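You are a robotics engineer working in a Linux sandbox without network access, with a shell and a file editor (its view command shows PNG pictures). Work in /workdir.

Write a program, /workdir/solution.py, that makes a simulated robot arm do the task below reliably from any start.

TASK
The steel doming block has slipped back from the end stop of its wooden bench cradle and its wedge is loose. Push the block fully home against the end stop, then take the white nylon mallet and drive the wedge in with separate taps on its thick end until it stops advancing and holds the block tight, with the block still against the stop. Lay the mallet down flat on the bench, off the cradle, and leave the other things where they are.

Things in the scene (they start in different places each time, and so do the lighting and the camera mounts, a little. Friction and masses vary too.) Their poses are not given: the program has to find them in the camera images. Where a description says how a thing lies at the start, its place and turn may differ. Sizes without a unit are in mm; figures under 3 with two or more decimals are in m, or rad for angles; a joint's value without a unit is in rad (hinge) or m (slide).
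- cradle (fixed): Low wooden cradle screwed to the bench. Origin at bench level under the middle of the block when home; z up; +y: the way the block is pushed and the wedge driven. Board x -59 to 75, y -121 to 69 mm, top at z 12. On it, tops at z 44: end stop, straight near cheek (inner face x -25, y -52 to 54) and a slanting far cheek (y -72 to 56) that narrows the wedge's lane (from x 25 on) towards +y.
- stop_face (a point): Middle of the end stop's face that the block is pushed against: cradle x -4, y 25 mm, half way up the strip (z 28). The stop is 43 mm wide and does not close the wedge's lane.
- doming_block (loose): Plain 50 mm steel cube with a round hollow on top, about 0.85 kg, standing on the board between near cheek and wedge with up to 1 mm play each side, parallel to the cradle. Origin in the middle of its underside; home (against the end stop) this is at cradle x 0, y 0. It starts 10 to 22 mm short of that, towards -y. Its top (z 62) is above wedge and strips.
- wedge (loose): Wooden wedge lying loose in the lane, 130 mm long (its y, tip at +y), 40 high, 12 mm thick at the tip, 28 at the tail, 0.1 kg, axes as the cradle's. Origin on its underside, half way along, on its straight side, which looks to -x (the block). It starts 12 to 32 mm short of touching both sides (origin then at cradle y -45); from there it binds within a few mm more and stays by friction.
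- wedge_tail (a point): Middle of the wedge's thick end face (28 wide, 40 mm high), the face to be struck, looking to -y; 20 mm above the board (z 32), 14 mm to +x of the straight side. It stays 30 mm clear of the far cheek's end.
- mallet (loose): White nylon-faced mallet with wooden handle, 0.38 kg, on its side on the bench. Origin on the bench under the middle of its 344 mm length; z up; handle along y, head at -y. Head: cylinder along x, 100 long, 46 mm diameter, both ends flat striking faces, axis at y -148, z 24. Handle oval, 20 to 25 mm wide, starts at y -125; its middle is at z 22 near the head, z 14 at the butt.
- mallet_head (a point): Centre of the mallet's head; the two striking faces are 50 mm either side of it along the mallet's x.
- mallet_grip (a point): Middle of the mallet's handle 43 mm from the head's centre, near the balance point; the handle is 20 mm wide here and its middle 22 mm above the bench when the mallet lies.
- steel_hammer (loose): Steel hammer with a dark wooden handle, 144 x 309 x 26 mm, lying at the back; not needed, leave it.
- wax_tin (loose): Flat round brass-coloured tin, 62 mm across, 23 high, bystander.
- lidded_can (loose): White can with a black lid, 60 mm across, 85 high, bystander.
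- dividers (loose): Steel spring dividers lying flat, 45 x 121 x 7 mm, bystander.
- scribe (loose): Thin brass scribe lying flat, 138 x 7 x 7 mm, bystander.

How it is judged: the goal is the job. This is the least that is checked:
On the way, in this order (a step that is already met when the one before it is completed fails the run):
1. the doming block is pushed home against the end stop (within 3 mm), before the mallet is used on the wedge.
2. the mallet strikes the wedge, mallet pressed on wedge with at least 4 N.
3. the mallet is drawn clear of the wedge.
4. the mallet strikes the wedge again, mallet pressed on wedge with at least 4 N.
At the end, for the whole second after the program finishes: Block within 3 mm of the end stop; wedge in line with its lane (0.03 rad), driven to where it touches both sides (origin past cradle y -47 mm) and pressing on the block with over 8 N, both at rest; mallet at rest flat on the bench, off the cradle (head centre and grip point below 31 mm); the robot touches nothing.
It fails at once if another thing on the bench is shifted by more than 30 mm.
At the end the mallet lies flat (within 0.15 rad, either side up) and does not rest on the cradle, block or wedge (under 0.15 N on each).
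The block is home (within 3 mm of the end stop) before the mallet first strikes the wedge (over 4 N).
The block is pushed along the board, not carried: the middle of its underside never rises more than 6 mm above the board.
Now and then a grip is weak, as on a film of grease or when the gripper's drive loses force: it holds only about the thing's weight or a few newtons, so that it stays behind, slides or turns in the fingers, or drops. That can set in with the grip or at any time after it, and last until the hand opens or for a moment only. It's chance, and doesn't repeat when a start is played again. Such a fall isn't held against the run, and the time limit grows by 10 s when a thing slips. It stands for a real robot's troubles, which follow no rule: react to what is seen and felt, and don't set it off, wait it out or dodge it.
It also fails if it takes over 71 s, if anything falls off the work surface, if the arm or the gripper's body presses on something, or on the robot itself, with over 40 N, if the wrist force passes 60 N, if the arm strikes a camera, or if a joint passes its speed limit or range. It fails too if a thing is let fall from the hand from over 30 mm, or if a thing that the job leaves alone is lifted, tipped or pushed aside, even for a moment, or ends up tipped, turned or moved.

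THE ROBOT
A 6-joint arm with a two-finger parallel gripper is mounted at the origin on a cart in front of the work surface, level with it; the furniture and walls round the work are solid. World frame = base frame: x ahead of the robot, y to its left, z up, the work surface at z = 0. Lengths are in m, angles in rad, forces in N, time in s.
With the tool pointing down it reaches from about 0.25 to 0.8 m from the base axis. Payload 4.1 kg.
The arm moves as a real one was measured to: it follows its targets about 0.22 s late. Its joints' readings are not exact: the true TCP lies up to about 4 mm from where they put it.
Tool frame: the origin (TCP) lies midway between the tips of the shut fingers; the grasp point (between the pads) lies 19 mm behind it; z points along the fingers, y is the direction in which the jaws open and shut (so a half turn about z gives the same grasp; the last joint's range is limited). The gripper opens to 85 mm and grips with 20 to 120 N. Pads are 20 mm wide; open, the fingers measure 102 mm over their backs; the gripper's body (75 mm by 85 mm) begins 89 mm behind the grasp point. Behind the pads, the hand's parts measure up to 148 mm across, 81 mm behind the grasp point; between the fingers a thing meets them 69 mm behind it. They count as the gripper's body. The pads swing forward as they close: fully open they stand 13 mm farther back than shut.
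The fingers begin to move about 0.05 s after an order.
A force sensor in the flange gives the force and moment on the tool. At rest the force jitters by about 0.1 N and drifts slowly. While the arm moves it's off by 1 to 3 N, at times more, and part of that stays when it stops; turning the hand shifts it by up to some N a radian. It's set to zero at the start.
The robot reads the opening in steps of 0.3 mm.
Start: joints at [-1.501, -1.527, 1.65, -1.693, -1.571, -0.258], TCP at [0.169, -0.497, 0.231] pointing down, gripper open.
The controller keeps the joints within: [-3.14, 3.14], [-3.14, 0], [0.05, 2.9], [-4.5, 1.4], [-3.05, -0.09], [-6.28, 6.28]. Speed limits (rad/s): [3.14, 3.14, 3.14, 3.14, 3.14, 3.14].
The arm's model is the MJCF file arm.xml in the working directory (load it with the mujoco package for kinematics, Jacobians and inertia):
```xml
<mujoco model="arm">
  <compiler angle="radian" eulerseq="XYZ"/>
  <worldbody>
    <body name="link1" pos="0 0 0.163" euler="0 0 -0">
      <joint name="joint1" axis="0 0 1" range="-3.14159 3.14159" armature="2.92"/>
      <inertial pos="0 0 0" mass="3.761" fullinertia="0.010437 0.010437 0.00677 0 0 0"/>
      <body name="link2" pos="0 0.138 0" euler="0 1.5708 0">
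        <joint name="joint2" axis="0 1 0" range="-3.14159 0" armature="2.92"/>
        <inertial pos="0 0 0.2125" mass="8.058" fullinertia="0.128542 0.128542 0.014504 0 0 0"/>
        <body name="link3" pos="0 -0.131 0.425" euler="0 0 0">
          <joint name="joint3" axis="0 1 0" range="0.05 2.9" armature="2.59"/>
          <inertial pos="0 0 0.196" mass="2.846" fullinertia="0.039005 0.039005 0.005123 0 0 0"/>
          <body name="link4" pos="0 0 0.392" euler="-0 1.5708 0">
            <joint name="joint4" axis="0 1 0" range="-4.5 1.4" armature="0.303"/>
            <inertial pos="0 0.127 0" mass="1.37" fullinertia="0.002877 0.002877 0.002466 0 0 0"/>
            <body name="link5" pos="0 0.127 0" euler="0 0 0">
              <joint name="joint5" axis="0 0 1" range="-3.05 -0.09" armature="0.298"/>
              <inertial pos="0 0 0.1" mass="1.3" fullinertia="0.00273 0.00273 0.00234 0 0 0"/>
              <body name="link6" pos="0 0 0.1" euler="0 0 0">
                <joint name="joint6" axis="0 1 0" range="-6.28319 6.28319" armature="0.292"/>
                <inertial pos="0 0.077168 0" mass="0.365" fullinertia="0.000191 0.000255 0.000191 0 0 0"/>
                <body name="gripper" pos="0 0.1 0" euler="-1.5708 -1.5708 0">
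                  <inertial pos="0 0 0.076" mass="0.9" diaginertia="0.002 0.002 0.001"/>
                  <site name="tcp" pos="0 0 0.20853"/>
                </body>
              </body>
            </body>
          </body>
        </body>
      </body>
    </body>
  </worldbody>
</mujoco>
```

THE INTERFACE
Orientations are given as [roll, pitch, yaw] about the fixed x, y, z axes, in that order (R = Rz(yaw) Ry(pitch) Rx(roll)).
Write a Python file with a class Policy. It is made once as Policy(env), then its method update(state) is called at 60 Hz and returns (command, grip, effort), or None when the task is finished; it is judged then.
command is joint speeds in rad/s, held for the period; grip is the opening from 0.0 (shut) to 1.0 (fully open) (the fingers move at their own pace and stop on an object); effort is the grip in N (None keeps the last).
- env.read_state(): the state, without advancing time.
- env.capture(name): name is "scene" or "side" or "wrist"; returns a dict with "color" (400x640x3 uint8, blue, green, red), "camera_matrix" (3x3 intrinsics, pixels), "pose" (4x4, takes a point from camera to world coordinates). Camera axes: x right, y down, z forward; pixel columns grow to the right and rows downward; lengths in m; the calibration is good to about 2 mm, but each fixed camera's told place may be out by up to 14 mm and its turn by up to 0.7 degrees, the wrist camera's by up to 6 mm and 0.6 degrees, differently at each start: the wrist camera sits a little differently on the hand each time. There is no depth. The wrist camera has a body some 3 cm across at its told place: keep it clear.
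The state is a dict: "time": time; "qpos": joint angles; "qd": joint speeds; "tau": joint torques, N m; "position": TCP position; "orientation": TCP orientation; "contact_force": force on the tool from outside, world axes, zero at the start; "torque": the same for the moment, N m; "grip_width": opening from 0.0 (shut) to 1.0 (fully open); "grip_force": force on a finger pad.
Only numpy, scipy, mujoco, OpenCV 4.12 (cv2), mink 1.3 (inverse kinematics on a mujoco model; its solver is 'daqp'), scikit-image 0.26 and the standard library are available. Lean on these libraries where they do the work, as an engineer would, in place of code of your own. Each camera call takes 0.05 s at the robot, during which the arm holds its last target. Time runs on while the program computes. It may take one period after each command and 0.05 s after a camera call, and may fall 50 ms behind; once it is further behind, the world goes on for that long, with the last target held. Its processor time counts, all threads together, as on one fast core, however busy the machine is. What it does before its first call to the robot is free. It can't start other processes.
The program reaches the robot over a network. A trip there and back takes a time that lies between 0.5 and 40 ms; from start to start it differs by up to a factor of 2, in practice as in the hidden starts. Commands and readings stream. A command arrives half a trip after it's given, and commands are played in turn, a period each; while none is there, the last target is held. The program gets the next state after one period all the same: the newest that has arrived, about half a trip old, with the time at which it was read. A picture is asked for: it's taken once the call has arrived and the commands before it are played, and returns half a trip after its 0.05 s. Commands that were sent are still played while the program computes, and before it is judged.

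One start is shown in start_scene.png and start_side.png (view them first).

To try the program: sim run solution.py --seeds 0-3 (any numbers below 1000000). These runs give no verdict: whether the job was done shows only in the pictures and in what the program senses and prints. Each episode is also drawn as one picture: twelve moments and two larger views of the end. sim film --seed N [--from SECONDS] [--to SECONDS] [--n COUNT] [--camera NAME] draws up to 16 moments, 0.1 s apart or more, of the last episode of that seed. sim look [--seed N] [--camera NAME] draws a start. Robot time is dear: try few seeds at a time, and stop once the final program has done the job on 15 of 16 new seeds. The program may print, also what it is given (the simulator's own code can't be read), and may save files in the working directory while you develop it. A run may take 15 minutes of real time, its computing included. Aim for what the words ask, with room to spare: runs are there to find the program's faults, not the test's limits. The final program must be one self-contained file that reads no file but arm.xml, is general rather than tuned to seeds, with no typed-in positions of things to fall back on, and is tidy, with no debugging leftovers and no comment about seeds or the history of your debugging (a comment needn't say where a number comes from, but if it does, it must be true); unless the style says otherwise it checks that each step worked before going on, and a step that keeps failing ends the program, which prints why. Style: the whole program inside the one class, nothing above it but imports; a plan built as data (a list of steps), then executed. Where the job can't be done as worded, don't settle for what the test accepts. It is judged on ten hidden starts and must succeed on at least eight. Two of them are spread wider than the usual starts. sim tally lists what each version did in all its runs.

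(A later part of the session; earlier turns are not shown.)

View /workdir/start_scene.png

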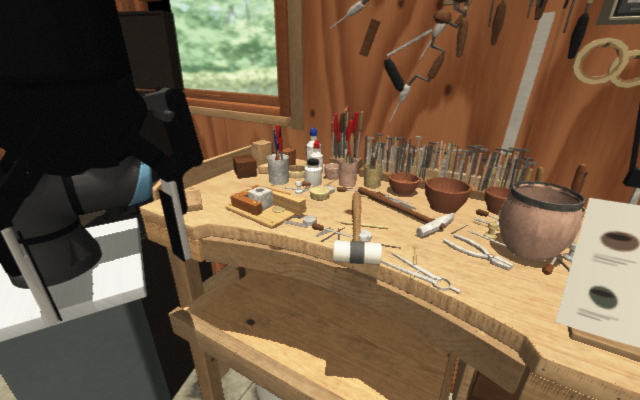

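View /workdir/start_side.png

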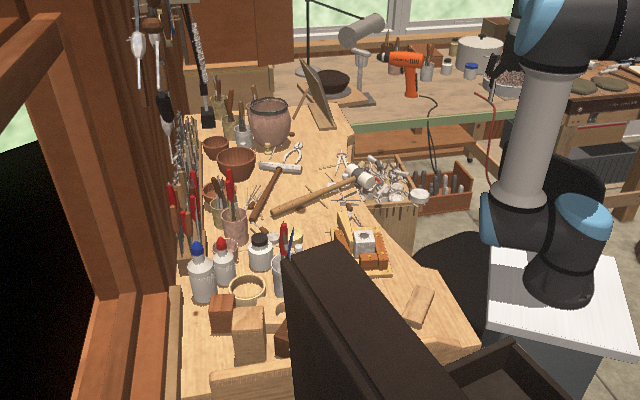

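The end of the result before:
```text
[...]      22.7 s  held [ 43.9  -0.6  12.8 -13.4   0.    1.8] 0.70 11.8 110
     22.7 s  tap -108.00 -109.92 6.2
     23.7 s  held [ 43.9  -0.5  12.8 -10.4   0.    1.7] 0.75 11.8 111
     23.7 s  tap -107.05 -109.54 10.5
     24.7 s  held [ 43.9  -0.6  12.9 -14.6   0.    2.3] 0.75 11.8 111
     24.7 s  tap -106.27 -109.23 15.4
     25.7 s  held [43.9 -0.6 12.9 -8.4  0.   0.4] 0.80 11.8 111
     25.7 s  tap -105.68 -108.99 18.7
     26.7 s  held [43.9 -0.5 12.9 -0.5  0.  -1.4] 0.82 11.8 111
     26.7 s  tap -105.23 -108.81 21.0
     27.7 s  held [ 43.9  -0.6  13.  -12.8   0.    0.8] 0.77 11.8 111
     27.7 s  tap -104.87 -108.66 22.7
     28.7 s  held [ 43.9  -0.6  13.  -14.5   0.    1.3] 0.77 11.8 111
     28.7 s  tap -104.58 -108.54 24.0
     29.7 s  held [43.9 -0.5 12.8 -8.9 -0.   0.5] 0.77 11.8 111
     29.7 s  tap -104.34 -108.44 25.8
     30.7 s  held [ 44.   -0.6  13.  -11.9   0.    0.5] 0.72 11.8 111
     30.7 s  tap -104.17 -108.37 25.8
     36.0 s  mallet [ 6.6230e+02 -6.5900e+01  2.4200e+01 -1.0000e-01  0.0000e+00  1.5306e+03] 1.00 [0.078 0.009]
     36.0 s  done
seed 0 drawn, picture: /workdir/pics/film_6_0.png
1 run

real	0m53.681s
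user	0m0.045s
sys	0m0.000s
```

```bash
cd /workdir; cat > dev/show.py <<'E'
import sys,pickle,numpy as np,cv2
sh,log,inf=pickle.load(open(f'/workdir/data/run_{sys.argv[1]}.pkl','rb'))
idx=[int(a) for a in sys.argv[2:]] or range(1,len(sh))
ims=[]
for i in idx:
    im=sh[i]['color'].copy();cv2.putText(im,'%d %.1fs'%(i,sh[i]['state']['time']),(5,20),0,.7,(0,255,0),2);ims.append(im)
while len(ims)%3: ims.append(ims[0]*0)
cv2.imwrite('/workdir/pics/o.png',np.vstack([np.hstack(ims[i:i+3]) for i in range(0,len(ims),3)]));print(len(sh),inf['mount'])
E
cat > dev/trace.py <<'E'
import sys,pickle,numpy as np
np.set_printoptions(precision=2,suppress=True,linewidth=170,floatmode='fixed')
sh,log,inf=pickle.load(open(f'/workdir/data/run_{sys.argv[1]}.pkl','rb'));C=inf['cradle']
a,b,k=float(sys.argv[2]),float(sys.argv[3]),int(sys.argv[4])
for st,t,o in [l for l in log if a<=l[0]['time']<=b][::k]:
    print('%.2f'%st['time'],(t[:3]-C[:3,3])@C[:3,:3]*1e3,(st['position']-C[:3,3])@C[:3,:3]*1e3,st['contact_force']@C[:3,:3],st['torque']@C[:3,:3],'%.1f %.0f'%(st['grip_width']*85,st['grip_force']))
E
mv dev/trace.py dev/tr.py
python dev/show.py 0 1 2 3 4 5 6 8 -2 -1; python dev/tr.py 0 5.6 9.2 5; python dev/tr.py 0 12.6 14.2 4;  python dev/tr.py 0 28.7 30.7 2; python dev/tr.py 0 33 35.2 4
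```

View /workdir/pics/o.png

View /workdir/pics/film_6_0.png

```text
24 [-0.00251714 -0.00484704  0.00115423  0.00059486  0.0048278  -0.00033575]
5.60 [ -1.71 -69.14  49.86] [ -3.58 -70.85  84.56] [ -6.51 -13.81   0.50] [-0.63  0.21  0.16] 0.0 0
5.68 [ -0.79 -68.49  35.63] [ -2.73 -70.43  73.54] [ -5.79 -14.36   0.23] [-0.67  0.19  0.17] 0.0 0
5.77 [ -0.20 -68.07  26.43] [ -1.81 -69.87  60.23] [ -5.93 -14.25  -0.52] [-0.63  0.18  0.17] 0.0 0
5.85 [ -0.04 -67.96  24.02] [ -1.07 -69.25  47.12] [ -5.57 -14.09  -1.37] [-0.64  0.15  0.16] 0.0 0
5.93 [ -0.04 -67.96  24.02] [ -0.64 -68.68  36.78] [ -5.30 -14.09  -1.16] [-0.66  0.17  0.19] 0.0 0
6.02 [ -0.04 -67.96  24.02] [ -0.42 -68.30  30.48] [ -6.12 -13.44  -1.14] [-0.64  0.19  0.17] 0.0 0
6.10 [ -0.04 -67.96  24.02] [ -0.21 -68.14  27.23] [ -5.89 -13.19  -1.27] [-0.63  0.19  0.16] 0.0 0
6.18 [ -0.04 -67.96  24.02] [ -0.14 -68.04  25.57] [ -5.85 -13.85  -0.87] [-0.65  0.17  0.16] 0.0 0
6.27 [ -0.04 -66.96  24.02] [ -0.10 -67.99  24.76] [ -5.87 -14.36  -1.16] [-0.64  0.18  0.17] 0.0 0
6.35 [ -0.03 -64.46  24.02] [ -0.06 -67.89  24.38] [ -5.64 -14.03  -0.75] [-0.66  0.16  0.16] 0.0 0
6.43 [ -0.03 -61.96  24.02] [ -0.04 -67.07  24.19] [ -5.89 -14.36  -0.84] [-0.67  0.17  0.16] 0.0 0
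6.52 [ -0.02 -59.46  24.02] [ -0.03 -65.50  24.11] [ -6.21 -14.63  -0.92] [-0.67  0.17  0.18] 0.0 0
6.60 [ -0.02 -56.96  24.02] [ -0.02 -63.48  24.07] [ -6.07 -14.71  -0.83] [-0.67  0.18  0.18] 0.0 0
6.68 [ -0.01 -54.46  24.02] [ -0.01 -61.22  24.05] [ -5.59 -14.17  -0.93] [-0.65  0.18  0.15] 0.0 0
6.77 [ -0.01 -51.96  24.02] [ -0.00 -58.83  24.04] [ -6.28 -14.50  -1.43] [-0.67  0.18  0.17] 0.0 0
6.85 [ -0.00 -49.46  24.02] [  0.00 -56.38  24.03] [ -5.84 -14.32  -1.20] [-0.65  0.18  0.19] 0.0 0
6.93 [  0.00 -46.96  24.02] [  0.01 -53.91  24.03] [ -6.06 -14.12  -0.60] [-0.65  0.18  0.16] 0.0 0
7.02 [  0.01 -44.46  24.02] [  0.01 -51.42  24.03] [ -6.31 -14.60  -1.33] [-0.67  0.18  0.17] 0.0 0
7.10 [  0.01 -41.96  24.02] [  0.02 -48.93  24.03] [ -6.26 -14.06  -0.84] [-0.65  0.19  0.17] 0.0 0
7.18 [  0.02 -39.46  24.02] [  0.02 -46.43  24.03] [ -6.10 -14.01  -0.73] [-0.65  0.18  0.17] 0.0 0
7.27 [  0.02 -39.13  24.02] [  0.05 -44.11  24.05] [ -5.88 -15.45  -1.56] [-1.13  0.16  0.16] 0.0 1
7.35 [  0.02 -38.71  24.02] [  0.04 -42.02  24.05] [ -5.58 -16.16  -1.27] [-1.13  0.16  0.18] 0.0 1
7.43 [  0.02 -38.29  24.02] [  0.04 -40.63  24.04] [ -5.73 -16.39  -1.62] [-1.15  0.15  0.18] 0.0 1
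7.52 [  0.02 -37.88  24.02] [  0.03 -39.70  24.04] [ -5.35 -16.26  -1.58] [-1.15  0.14  0.18] 0.0 1
7.60 [  0.02 -37.46  24.02] [  0.04 -39.04  24.04] [ -5.29 -16.08  -1.64] [-1.16  0.16  0.17] 0.0 1
7.68 [  0.02 -37.04  24.02] [  0.04 -38.50  24.04] [ -5.48 -15.97  -1.53] [-1.15  0.16  0.18] 0.0 1
7.77 [  0.02 -36.63  24.02] [  0.04 -38.02  24.04] [ -5.14 -15.79  -1.71] [-1.14  0.15  0.15] 0.0 1
7.85 [  0.02 -36.21  24.02] [  0.04 -37.58  24.04] [ -5.15 -15.91  -1.64] [-1.14  0.15  0.16] 0.0 1
7.93 [  0.03 -35.79  24.02] [  0.04 -37.14  24.04] [ -4.98 -15.68  -1.69] [-1.14  0.14  0.17] 0.0 1
8.02 [  0.03 -35.38  24.02] [  0.04 -36.72  24.04] [ -5.34 -16.11  -1.36] [-1.15  0.15  0.17] 0.0 1
8.10 [  0.03 -34.96  24.02] [  0.04 -36.30  24.04] [ -5.01 -15.57  -1.32] [-1.15  0.15  0.17] 0.0 1
8.18 [  0.03 -34.54  24.02] [  0.04 -35.88  24.04] [ -5.28 -15.93  -1.40] [-1.16  0.15  0.17] 0.0 1
8.27 [  0.03 -34.13  24.02] [  0.04 -35.47  24.04] [ -5.60 -15.87  -1.31] [-1.16  0.18  0.18] 0.0 1
8.35 [  0.03 -33.71  24.02] [  0.04 -35.05  24.04] [ -5.87 -16.36  -0.80] [-1.15  0.18  0.17] 0.0 1
8.43 [  0.03 -33.29  24.02] [  0.06 -34.71  24.05] [ -5.76 -17.89  -1.35] [-1.66  0.10  0.16] 0.0 2
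8.52 [  0.03 -32.88  24.02] [  0.07 -34.57  24.06] [ -5.85 -20.39  -1.91] [-2.49  0.16  0.19] 0.0 3
8.60 [  0.03 -32.46  24.02] [  0.08 -34.45  24.08] [ -5.87 -23.07  -2.20] [-3.31  0.20  0.20] 0.0 4
8.68 [  0.03 -32.04  24.02] [  0.09 -34.33  24.09] [ -6.23 -25.73  -2.72] [-4.14  0.25  0.20] 0.0 6
8.77 [  0.03 -31.63  24.02] [  0.11 -34.21  24.11] [ -6.15 -28.42  -3.11] [-4.96  0.30  0.22] 0.0 7
8.85 [  0.03 -34.28  24.06] [  0.12 -34.10  24.13] [ -6.42 -31.05  -3.43] [-5.81  0.36  0.23] -0.0 8
8.93 [  0.02 -39.34  25.13] [  0.11 -34.22  24.13] [ -6.63 -29.69  -3.60] [-5.43  0.32  0.22] 0.0 8
9.02 [  0.00 -47.74  26.91] [  0.00 -34.82  24.20] [ -5.79 -17.29  -3.95] [-1.68  0.02  0.16] 0.0 2
9.10 [ -0.01 -52.80  27.99] [  0.01 -37.76  24.89] [ -6.44 -13.69  -1.40] [-0.60  0.18  0.17] 0.0 0
9.18 [ -0.01 -53.11  30.49] [  0.06 -43.12  26.00] [ -5.93 -14.07  -0.54] [-0.68  0.18  0.17] 0.0 0
12.60 [ 225.08 -191.35   11.58] [ 225.27 -191.43   37.39] [ -6.06 -13.12   0.56] [-0.47  0.20  0.15] 45.9 0
12.67 [ 225.08 -191.35   10.97] [ 225.23 -191.40   29.11] [ -7.02 -14.17  -0.73] [-0.48  0.20  0.17] 45.9 0
12.73 [ 225.08 -191.35   10.97] [ 225.11 -191.36   22.24] [ -6.96 -13.92  -0.26] [-0.47  0.22  0.15] 45.9 0
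12.80 [ 225.08 -191.35   10.97] [ 225.02 -191.33   17.49] [ -6.15 -13.23  -0.54] [-0.45  0.18  0.15] 45.9 0
12.87 [ 225.08 -191.35   10.97] [ 225.03 -191.33   14.68] [ -6.60 -14.15  -0.03] [-0.48  0.21  0.17] 45.9 0
12.93 [ 225.08 -191.35   10.97] [ 225.03 -191.33   13.04] [ -6.58 -14.21   0.08] [-0.47  0.21  0.16] 45.9 0
13.00 [ 225.08 -191.35   10.97] [ 225.05 -191.34   12.12] [ -6.24 -14.36   0.22] [-0.48  0.21  0.16] 45.9 0
13.07 [ 225.08 -191.35   10.97] [ 225.07 -191.34   11.62] [ -5.97 -14.09   0.38] [-0.49  0.19  0.15] 45.9 0
13.13 [ 225.08 -191.35   10.97] [ 225.08 -191.34   11.33] [ -6.32 -14.08   0.48] [-0.46  0.20  0.17] 37.5 0
13.20 [ 225.08 -191.35   10.97] [ 225.08 -191.34   11.17] [ -6.22 -14.08   0.47] [-0.49  0.19  0.16] 27.7 0
13.27 [ 225.08 -191.35   10.97] [ 225.07 -191.36   11.11] [ -6.22 -13.05  10.39] [-0.09  0.45  0.11] 17.9 24
13.33 [ 225.08 -191.35   10.97] [ 225.45 -191.47   11.76] [ -8.31 -13.57   7.92] [-0.26  0.72  0.14] 11.8 112
13.40 [ 225.08 -191.35   10.97] [ 225.46 -191.47   11.76] [ -8.59 -13.48   8.59] [-0.23  0.80  0.13] 11.8 112
13.47 [ 225.08 -191.35   11.13] [ 225.46 -191.47   11.75] [ -8.51 -13.33   8.50] [-0.20  0.81  0.14] 11.8 112
13.59 [ 225.09 -191.34   14.63] [ 225.46 -191.47   11.76] [ -8.55 -13.44   8.54] [-0.20  0.81  0.13] 11.8 112
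13.66 [ 225.10 -191.32   21.52] [ 225.38 -191.44   11.88] [ -5.58 -14.82   0.72] [-0.56 -0.07  0.13] 11.8 111
13.72 [ 225.10 -191.31   29.15] [ 224.85 -191.24   12.64] [ -6.95 -14.07  -4.84] [-0.45  0.20  0.15] 11.8 110
13.79 [ 225.11 -191.29   34.61] [ 224.68 -191.13   15.73] [ -6.92 -14.25  -4.67] [-0.33  0.18  0.17] 11.8 110
13.86 [ 225.11 -191.29   35.97] [ 224.77 -191.16   20.63] [ -7.11 -13.64  -4.08] [-0.38  0.19  0.14] 11.8 110
13.93 [ 225.11 -191.29   35.97] [ 224.93 -191.21   25.79] [ -7.23 -14.43  -3.91] [-0.39  0.19  0.16] 11.8 111
13.99 [ 225.11 -191.29   35.97] [ 225.03 -191.24   29.77] [ -7.22 -13.39  -3.10] [-0.37  0.18  0.16] 11.8 110
14.06 [ 225.11 -191.29   35.97] [ 225.01 -191.22   32.25] [ -6.78 -13.00  -4.09] [-0.37  0.18  0.16] 11.8 110
14.18 [ 225.11 -191.29   37.36] [ 224.93 -191.18   34.36] [ -6.80 -13.46  -4.16] [-0.36  0.18  0.16] 11.8 110
28.70 [  -4.00 -172.48   37.00] [  -4.14 -168.39   36.80] [-8.53 -3.00 -3.69] [-0.18  0.17  0.08] 11.8 111
28.78 [  -4.00 -171.68   37.00] [  -4.16 -170.40   36.78] [-8.95 -2.78 -3.63] [-0.16  0.18  0.08] 11.8 111
28.82 [  -4.00 -170.15   37.00] [  -4.17 -170.90   36.78] [-9.05 -2.82 -4.32] [-0.13  0.19  0.08] 11.8 111
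28.85 [  -4.00 -168.02   37.00] [  -4.17 -171.26   36.79] [-8.98 -2.73 -4.25] [-0.15  0.19  0.08] 11.8 111
28.88 [  -4.00 -165.49   37.00] [  -4.17 -171.39   36.78] [-9.19 -3.06 -3.96] [-0.18  0.18  0.09] 11.8 111
28.92 [  -4.00 -162.78   37.00] [  -4.16 -171.19   36.78] [-9.17 -3.13 -4.10] [-0.18  0.19  0.09] 11.8 111
28.95 [  -4.00 -160.13   37.00] [  -4.17 -170.72   36.78] [-8.97 -3.32 -3.85] [-0.22  0.18  0.08] 11.8 111
28.98 [  -4.00 -157.77   37.00] [  -4.17 -169.85   36.78] [-8.85 -3.87 -4.19] [-0.24  0.19  0.08] 11.8 111
29.02 [  -4.00 -155.93   37.00] [  -4.17 -168.61   36.78] [-8.68 -3.62 -3.55] [-0.20  0.17  0.08] 11.8 111
29.05 [  -4.00 -154.75   37.00] [  -4.16 -167.07   36.78] [-8.95 -3.90 -4.14] [-0.21  0.19  0.07] 11.8 111
29.08 [  -4.00 -154.34   37.00] [  -4.16 -165.33   36.78] [-8.99 -4.10 -3.76] [-0.18  0.19  0.08] 11.8 111
29.12 [  -4.00 -154.34   37.00] [  -4.15 -163.49   36.78] [-8.66 -4.17 -3.60] [-0.14  0.18  0.08] 11.8 111
29.15 [  -4.00 -154.34   37.00] [  -4.15 -161.72   36.78] [-8.71 -4.49 -4.00] [-0.14  0.18  0.08] 11.8 111
29.18 [  -4.00 -154.34   37.00] [  -4.15 -160.14   36.78] [-9.06 -3.97 -4.19] [-0.09  0.17  0.07] 11.8 111
29.22 [  -4.00 -154.34   37.00] [  -4.23 -159.32   36.88] [-11.45 -14.98  -4.36] [-3.49  0.95 -0.18] 11.8 111
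29.25 [  -4.00 -154.48   37.00] [  -4.27 -159.00   37.05] [-12.54 -20.50  -4.63] [-5.17  1.21 -0.25] 11.8 111
29.28 [  -4.00 -155.55   37.00] [  -4.32 -158.76   37.17] [-13.41 -24.48  -5.26] [-6.32  1.53 -0.33] 11.8 111
29.32 [  -4.00 -157.56   37.00] [  -4.39 -158.57   37.25] [-14.04 -27.23  -5.00] [-7.20  1.74 -0.39] 11.8 111
29.35 [  -4.00 -160.26   37.00] [  -4.44 -158.46   37.31] [-14.36 -28.61  -4.72] [-7.67  1.86 -0.42] 11.8 111
29.38 [  -4.00 -163.34   37.00] [  -4.45 -158.46   37.35] [-14.14 -28.43  -5.50] [-7.55  1.80 -0.44] 11.8 111
29.42 [  -4.00 -166.42   37.00] [  -4.46 -158.66   37.34] [-13.15 -25.67  -5.22] [-6.75  1.54 -0.38] 11.8 111
29.45 [  -4.00 -169.13   37.00] [  -4.38 -158.98   37.30] [-11.62 -19.97  -5.42] [-5.12  1.02 -0.30] 11.8 111
29.48 [  -4.00 -171.13   37.00] [  -4.26 -159.45   37.19] [ -8.88 -11.94  -5.43] [-2.69  0.29 -0.17] 11.8 111
29.52 [  -4.00 -172.20   37.00] [  -4.13 -160.05   37.04] [-9.12 -2.15 -3.87] [0.09 0.15 0.06] 11.8 111
29.55 [  -4.00 -172.34   37.00] [  -4.14 -161.18   36.88] [-9.43 -2.13 -4.55] [0.03 0.17 0.06] 11.8 111
29.58 [  -4.00 -172.34   37.00] [  -4.15 -162.88   36.82] [-9.81 -2.70 -4.30] [-0.11  0.21  0.09] 11.8 111
29.62 [  -4.00 -172.34   37.00] [  -4.14 -164.65   36.80] [-9.19 -2.96 -4.91] [-0.19  0.18  0.09] 11.8 111
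29.65 [  -4.00 -172.34   37.00] [  -4.13 -166.25   36.81] [-8.64 -3.58 -5.06] [-0.22  0.17  0.08] 11.8 111
29.68 [  -4.00 -172.34   37.00] [  -4.14 -167.58   36.80] [-8.63 -3.36 -4.65] [-0.18  0.17  0.08] 11.8 111
29.77 [  -4.00 -171.94   37.00] [  -4.16 -169.86   36.78] [-8.78 -2.89 -4.08] [-0.16  0.17  0.08] 11.8 111
29.80 [  -4.00 -170.76   37.00] [  -4.17 -170.43   36.78] [-8.95 -2.65 -3.89] [-0.15  0.18  0.09] 11.8 111
29.83 [  -4.00 -168.92   37.00] [  -4.17 -170.86   36.78] [-8.82 -2.72 -4.09] [-0.14  0.19  0.07] 11.8 111
29.87 [  -4.00 -166.58   37.00] [  -4.17 -171.12   36.78] [-8.98 -3.01 -3.92] [-0.17  0.17  0.08] 11.8 111
29.90 [  -4.00 -163.94   37.00] [  -4.16 -171.10   36.78] [-8.94 -2.89 -4.12] [-0.17  0.19  0.08] 11.8 111
29.93 [  -4.00 -161.24   37.00] [  -4.16 -170.77   36.78] [-8.93 -3.21 -3.79] [-0.22  0.18  0.10] 11.8 111
29.97 [  -4.00 -158.72   37.00] [  -4.17 -170.10   36.78] [-8.79 -3.22 -3.76] [-0.21  0.19  0.08] 11.8 111
30.00 [  -4.00 -156.60   37.00] [  -4.17 -169.05   36.78] [-8.82 -3.70 -4.27] [-0.22  0.19  0.09] 11.8 111
30.03 [  -4.00 -155.07   37.00] [  -4.16 -167.65   36.78] [-8.63 -4.48 -3.84] [-0.22  0.16  0.07] 11.8 111
30.07 [  -4.00 -154.27   37.00] [  -4.16 -166.01   36.78] [-8.63 -4.62 -3.94] [-0.21  0.15  0.08] 11.8 111
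30.10 [  -4.00 -154.17   37.00] [  -4.15 -164.20   36.78] [-9.22 -4.37 -3.43] [-0.16  0.18  0.07] 11.8 111
30.13 [  -4.00 -154.17   37.00] [  -4.15 -162.39   36.78] [-9.15 -3.40 -3.36] [-0.11  0.17  0.07] 11.8 111
30.17 [  -4.00 -154.17   37.00] [  -4.15 -160.71   36.78] [-8.33 -3.57 -3.74] [-0.09  0.17  0.07] 11.8 111
30.20 [  -4.00 -154.17   37.00] [  -4.19 -159.47   36.82] [-11.20 -12.41  -3.73] [-2.78  0.83 -0.14] 11.8 111
30.23 [  -4.00 -154.17   37.00] [  -4.26 -159.07   36.99] [-11.72 -18.53  -4.31] [-4.69  1.04 -0.23] 11.8 111
30.27 [  -4.00 -154.72   37.00] [  -4.30 -158.80   37.14] [-12.83 -22.83  -4.43] [-6.03  1.44 -0.31] 11.8 111
30.30 [  -4.00 -156.28   37.00] [  -4.37 -158.59   37.23] [-13.66 -26.61  -4.92] [-7.05  1.71 -0.38] 11.8 111
30.33 [  -4.00 -158.67   37.00] [  -4.44 -158.43   37.30] [-14.45 -28.96  -4.95] [-7.77  1.89 -0.43] 11.8 111
30.37 [  -4.00 -161.61   37.00] [  -4.46 -158.36   37.35] [-14.16 -29.50  -5.09] [-7.95  1.86 -0.44] 11.8 111
30.40 [  -4.00 -164.74   37.00] [  -4.47 -158.49   37.37] [-13.50 -27.91  -5.33] [-7.49  1.72 -0.44] 11.8 111
30.43 [  -4.00 -167.67   37.00] [  -4.43 -158.73   37.34] [-12.22 -24.34  -5.36] [-6.29  1.33 -0.37] 11.8 111
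30.47 [  -4.00 -170.07   37.00] [  -4.33 -159.13   37.27] [ -9.87 -17.10  -5.42] [-4.25  0.68 -0.27] 11.8 111
30.50 [  -4.00 -171.63   37.00] [  -4.19 -159.67   37.15] [-7.70 -7.65 -4.71] [-1.44  0.03 -0.08] 11.8 111
30.53 [  -4.00 -172.17   37.00] [  -4.13 -160.40   36.96] [-8.81 -3.18 -3.84] [0.01 0.15 0.14] 11.8 111
30.57 [  -4.00 -172.17   37.00] [  -4.15 -161.84   36.84] [-8.93 -3.71 -4.03] [-0.08  0.16  0.07] 11.8 111
30.60 [  -4.00 -172.17   37.00] [  -4.15 -163.61   36.81] [-8.47 -3.48 -3.58] [-0.15  0.19  0.08] 11.8 111
30.63 [  -4.00 -172.17   37.00] [  -4.14 -165.32   36.80] [-9.36 -3.71 -4.18] [-0.19  0.17  0.08] 11.8 111
30.67 [  -4.00 -172.17   37.00] [  -4.13 -166.79   36.80] [-9.16 -3.47 -3.56] [-0.19  0.19  0.08] 11.8 111
30.70 [  -4.00 -172.17   37.15] [  -4.14 -167.99   36.79] [-8.87 -3.15 -3.57] [-0.18  0.18  0.08] 11.8 111
33.00 [ 225.09 -191.33   17.60] [ 225.15 -191.31   50.79] [ -6.84 -13.71  -3.66] [-0.36  0.18  0.15] 11.8 111
33.07 [ 225.09 -191.33   16.97] [ 225.06 -191.28   39.32] [ -6.58 -13.87  -3.91] [-0.37  0.20  0.15] 11.8 111
33.13 [ 225.09 -191.33   16.97] [ 224.89 -191.21   30.42] [ -5.92 -13.26  -5.69] [-0.35  0.18  0.15] 11.8 111
33.20 [ 225.09 -191.33   16.97] [ 224.79 -191.17   24.56] [ -6.25 -13.86  -4.22] [-0.37  0.20  0.15] 11.8 111
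33.27 [ 225.09 -191.33   16.97] [ 224.82 -191.19   21.10] [ -5.73 -13.78  -4.08] [-0.39  0.16  0.18] 11.8 111
33.33 [ 225.09 -191.33   16.97] [ 224.79 -191.17   19.07] [ -6.04 -13.56  -3.90] [-0.38  0.17  0.15] 11.8 111
33.40 [ 225.09 -191.33   16.97] [ 224.79 -191.18   17.94] [ -6.17 -13.38  -3.49] [-0.36  0.16  0.14] 11.8 111
33.47 [ 225.09 -191.34   16.57] [ 224.80 -191.19   17.32] [ -6.50 -13.65  -3.35] [-0.36  0.19  0.15] 11.8 111
33.53 [ 225.09 -191.34   16.04] [ 224.82 -191.19   16.96] [ -6.57 -13.56  -3.53] [-0.37  0.19  0.15] 11.8 111
33.60 [ 225.09 -191.34   15.50] [ 224.84 -191.20   16.63] [ -6.19 -13.83  -3.79] [-0.37  0.19  0.15] 11.8 111
33.67 [ 225.09 -191.34   14.97] [ 224.84 -191.20   16.23] [ -6.31 -13.80  -3.56] [-0.38  0.19  0.15] 11.8 111
33.73 [ 225.09 -191.34   14.44] [ 224.83 -191.20   15.77] [ -6.57 -13.37  -3.73] [-0.36  0.19  0.14] 11.8 111
33.80 [ 225.09 -191.34   13.90] [ 224.83 -191.20   15.29] [ -6.17 -13.65  -3.54] [-0.38  0.19  0.14] 11.8 111
33.87 [ 225.09 -191.34   13.37] [ 224.83 -191.20   14.79] [ -6.64 -13.71  -3.21] [-0.36  0.21  0.15] 11.8 111
33.93 [ 225.09 -191.34   12.84] [ 224.83 -191.20   14.27] [ -6.77 -14.03  -3.29] [-0.38  0.19  0.15] 11.8 111
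34.00 [ 225.09 -191.35   12.30] [ 224.83 -191.20   13.75] [ -6.42 -14.24  -3.31] [-0.39  0.19  0.15] 11.8 111
34.07 [ 225.08 -191.35   11.77] [ 224.83 -191.20   13.22] [ -6.73 -13.92  -3.60] [-0.41  0.19  0.16] 11.8 111
34.13 [ 225.08 -191.35   11.24] [ 224.83 -191.21   12.70] [ -6.77 -13.98  -3.20] [-0.43  0.20  0.15] 11.8 111
34.20 [ 225.08 -191.35   10.70] [ 224.84 -191.23   12.19] [ -6.52 -13.73  -3.23] [-0.43  0.20  0.14] 11.8 111
34.27 [ 225.08 -191.35   11.93] [ 224.96 -191.28   11.86] [ -8.01 -13.11   3.48] [-0.23  0.70  0.14] 11.8 112
34.33 [ 225.08 -191.35   11.93] [ 225.04 -191.30   11.68] [ -6.47 -13.92  -3.40] [-0.50  0.22  0.16] 15.5 60
34.40 [ 225.08 -191.35   11.93] [ 224.96 -191.29   11.52] [ -6.02 -14.19  -0.08] [-0.49  0.18  0.16] 25.0 0
34.47 [ 225.08 -191.35   11.93] [ 225.08 -191.34   11.73] [ -6.15 -14.25   0.06] [-0.49  0.20  0.14] 35.1 0
34.53 [ 225.08 -191.35   11.93] [ 225.09 -191.35   11.83] [ -6.46 -14.28   0.31] [-0.48  0.20  0.16] 44.9 0
34.60 [ 225.08 -191.35   11.93] [ 225.09 -191.35   11.88] [ -6.32 -14.16   0.28] [-0.48  0.20  0.14] 45.9 0
34.67 [ 225.08 -191.35   11.93] [ 225.09 -191.35   11.90] [ -6.14 -14.08   0.40] [-0.47  0.20  0.15] 45.9 0
34.73 [ 225.09 -191.34   13.35] [ 225.09 -191.34   11.92] [ -6.31 -14.23   0.31] [-0.49  0.20  0.16] 45.9 0
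34.80 [ 225.09 -191.33   19.42] [ 225.07 -191.34   11.98] [ -6.34 -14.00   0.08] [-0.48  0.20  0.16] 45.9 0
34.87 [ 225.10 -191.31   29.43] [ 224.99 -191.30   12.73] [ -6.31 -13.64  -0.58] [-0.49  0.19  0.16] 45.9 0
34.93 [ 225.12 -191.28   41.95] [ 224.91 -191.27   15.47] [ -6.20 -13.74  -1.84] [-0.48  0.18  0.14] 45.9 0
35.00 [ 225.13 -191.25   55.18] [ 224.92 -191.26   20.95] [ -6.70 -13.80  -2.29] [-0.45  0.19  0.14] 45.9 0
35.07 [ 225.15 -191.22   67.23] [ 225.03 -191.29   29.13] [ -6.48 -14.13  -2.24] [-0.47  0.20  0.15] 45.9 0
35.13 [ 225.16 -191.20   76.37] [ 225.22 -191.33   39.29] [ -5.91 -14.67  -1.12] [-0.47  0.21  0.14] 45.9 0
35.20 [ 225.16 -191.19   81.30] [ 225.41 -191.38   50.23] [ -6.97 -13.46  -0.49] [-0.48  0.20  0.15] 45.9 0
```

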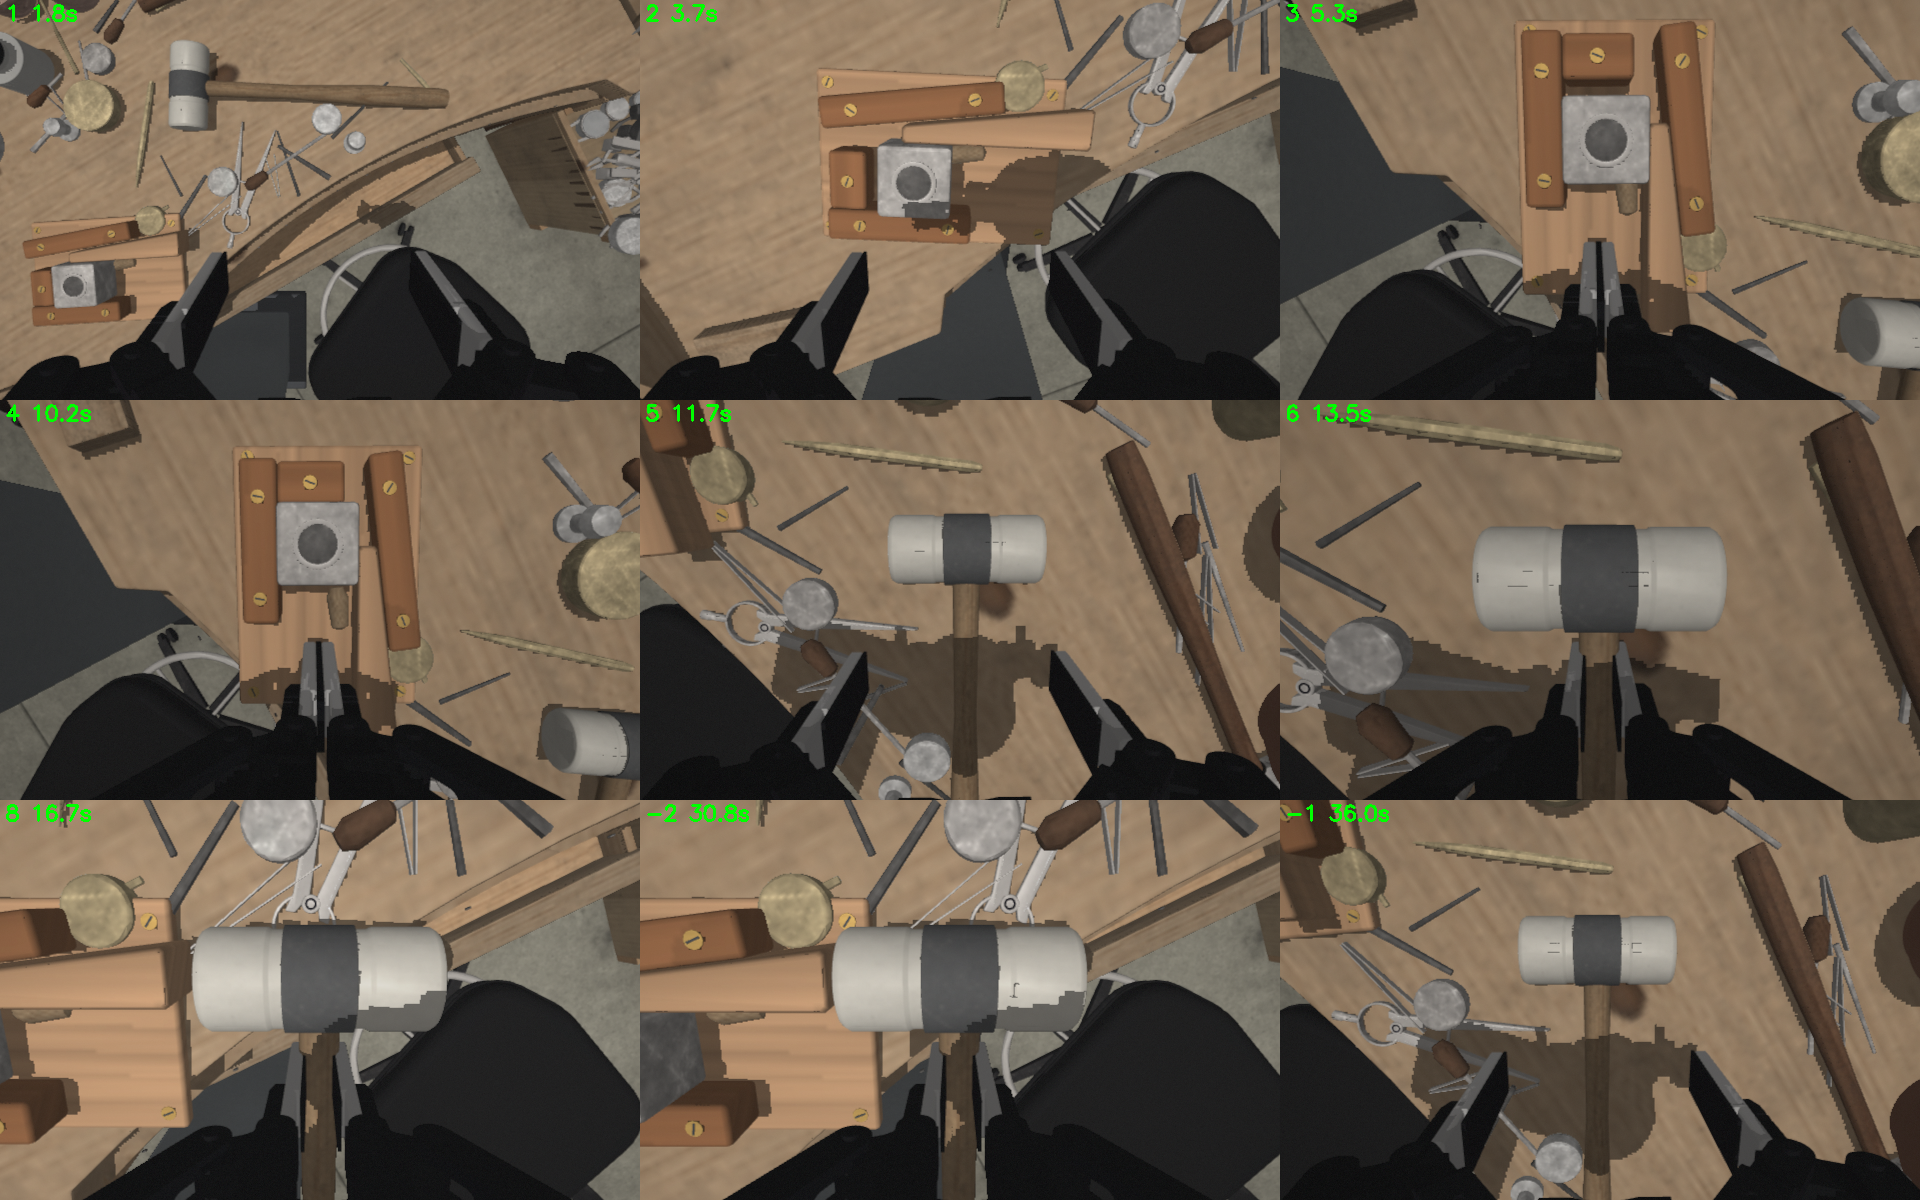

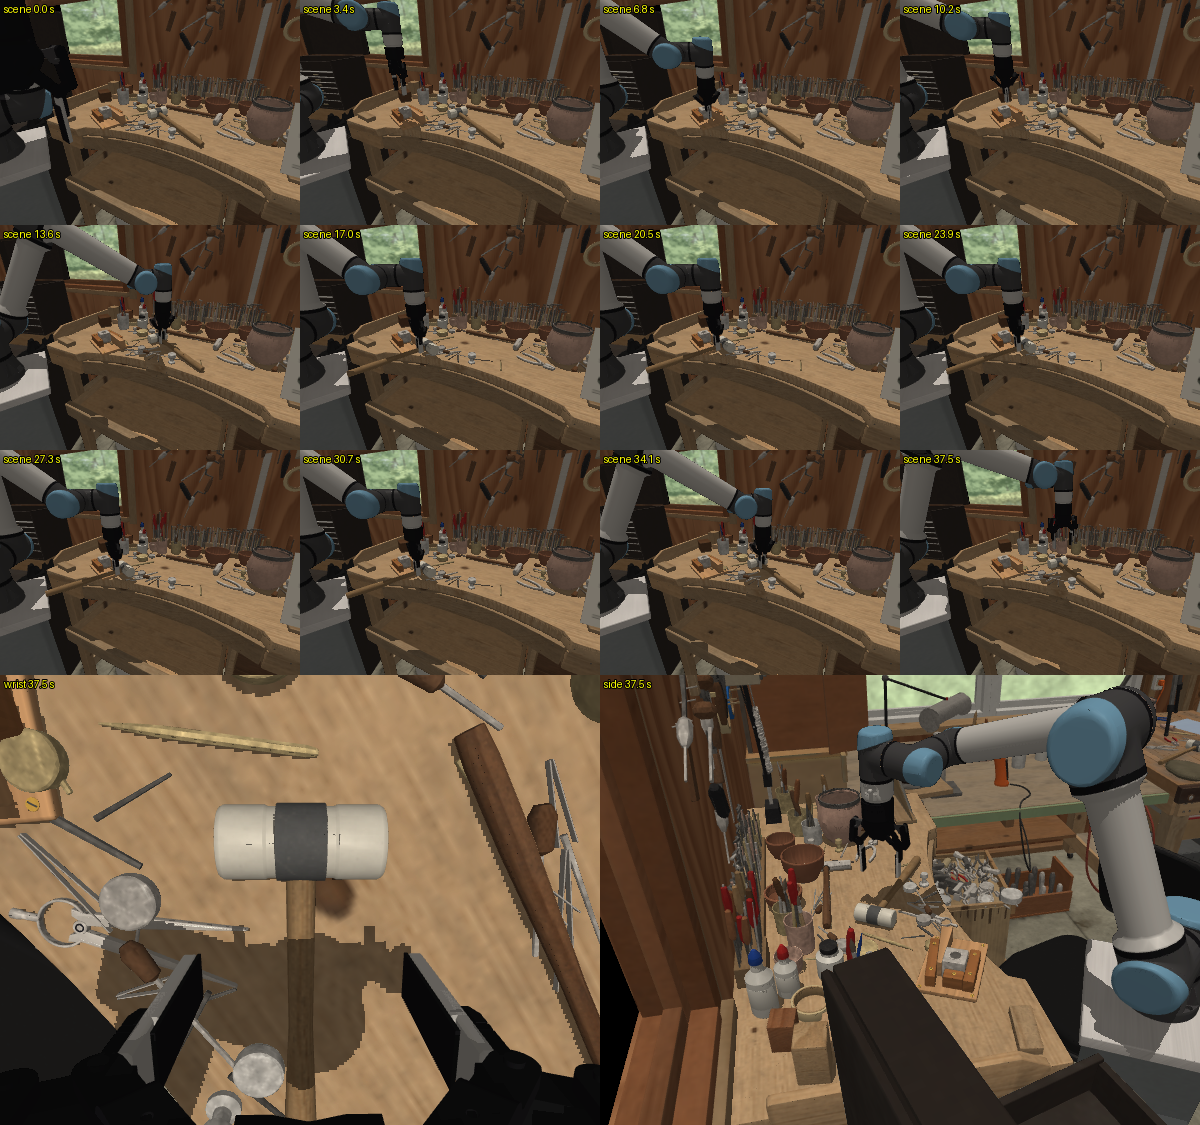

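```bash
cd /workdir; python - <<'E'
import pickle,numpy as np
from scipy.spatial.transform import Rotation as R
np.set_printoptions(precision=3,suppress=True,linewidth=170)
sh,log,inf=pickle.load(open('data/run_0.pkl','rb'))
for a,b,n in [(3.2,3.7,'empty yaw0'),(16.2,16.8,'held yaw0'),(11.3,13.1,'empty 90'),(13.9,14.5,'held 90'),(33.3,34.1,'held 90'),(34.45,34.8,'empty90')]:
    L=[l[0] for l in log if a<l[0]['time']<b]
    Rm=R.from_euler('xyz',L[-1]['orientation']).as_matrix()@np.diag([1,-1,-1])
    print(n,np.mean([s['contact_force'] for s in L],0)@Rm,np.mean([s['torque'] for s in L],0)@Rm)
E
```

```text
empty yaw0 [-9.507 -3.338 -0.366] [-0.061  0.325  0.081]
held yaw0 [-8.986 -3.675 -4.048] [-0.138  0.186  0.077]
empty 90 [-14.349   5.227  -0.105] [0.146 0.492 0.151]
held 90 [-14.344   5.491  -4.634] [0.148 0.392 0.154]
held 90 [-14.257   5.044  -3.561] [0.147 0.389 0.15 ]
empty90 [-14.715   4.875   0.262] [0.151 0.498 0.154]
```

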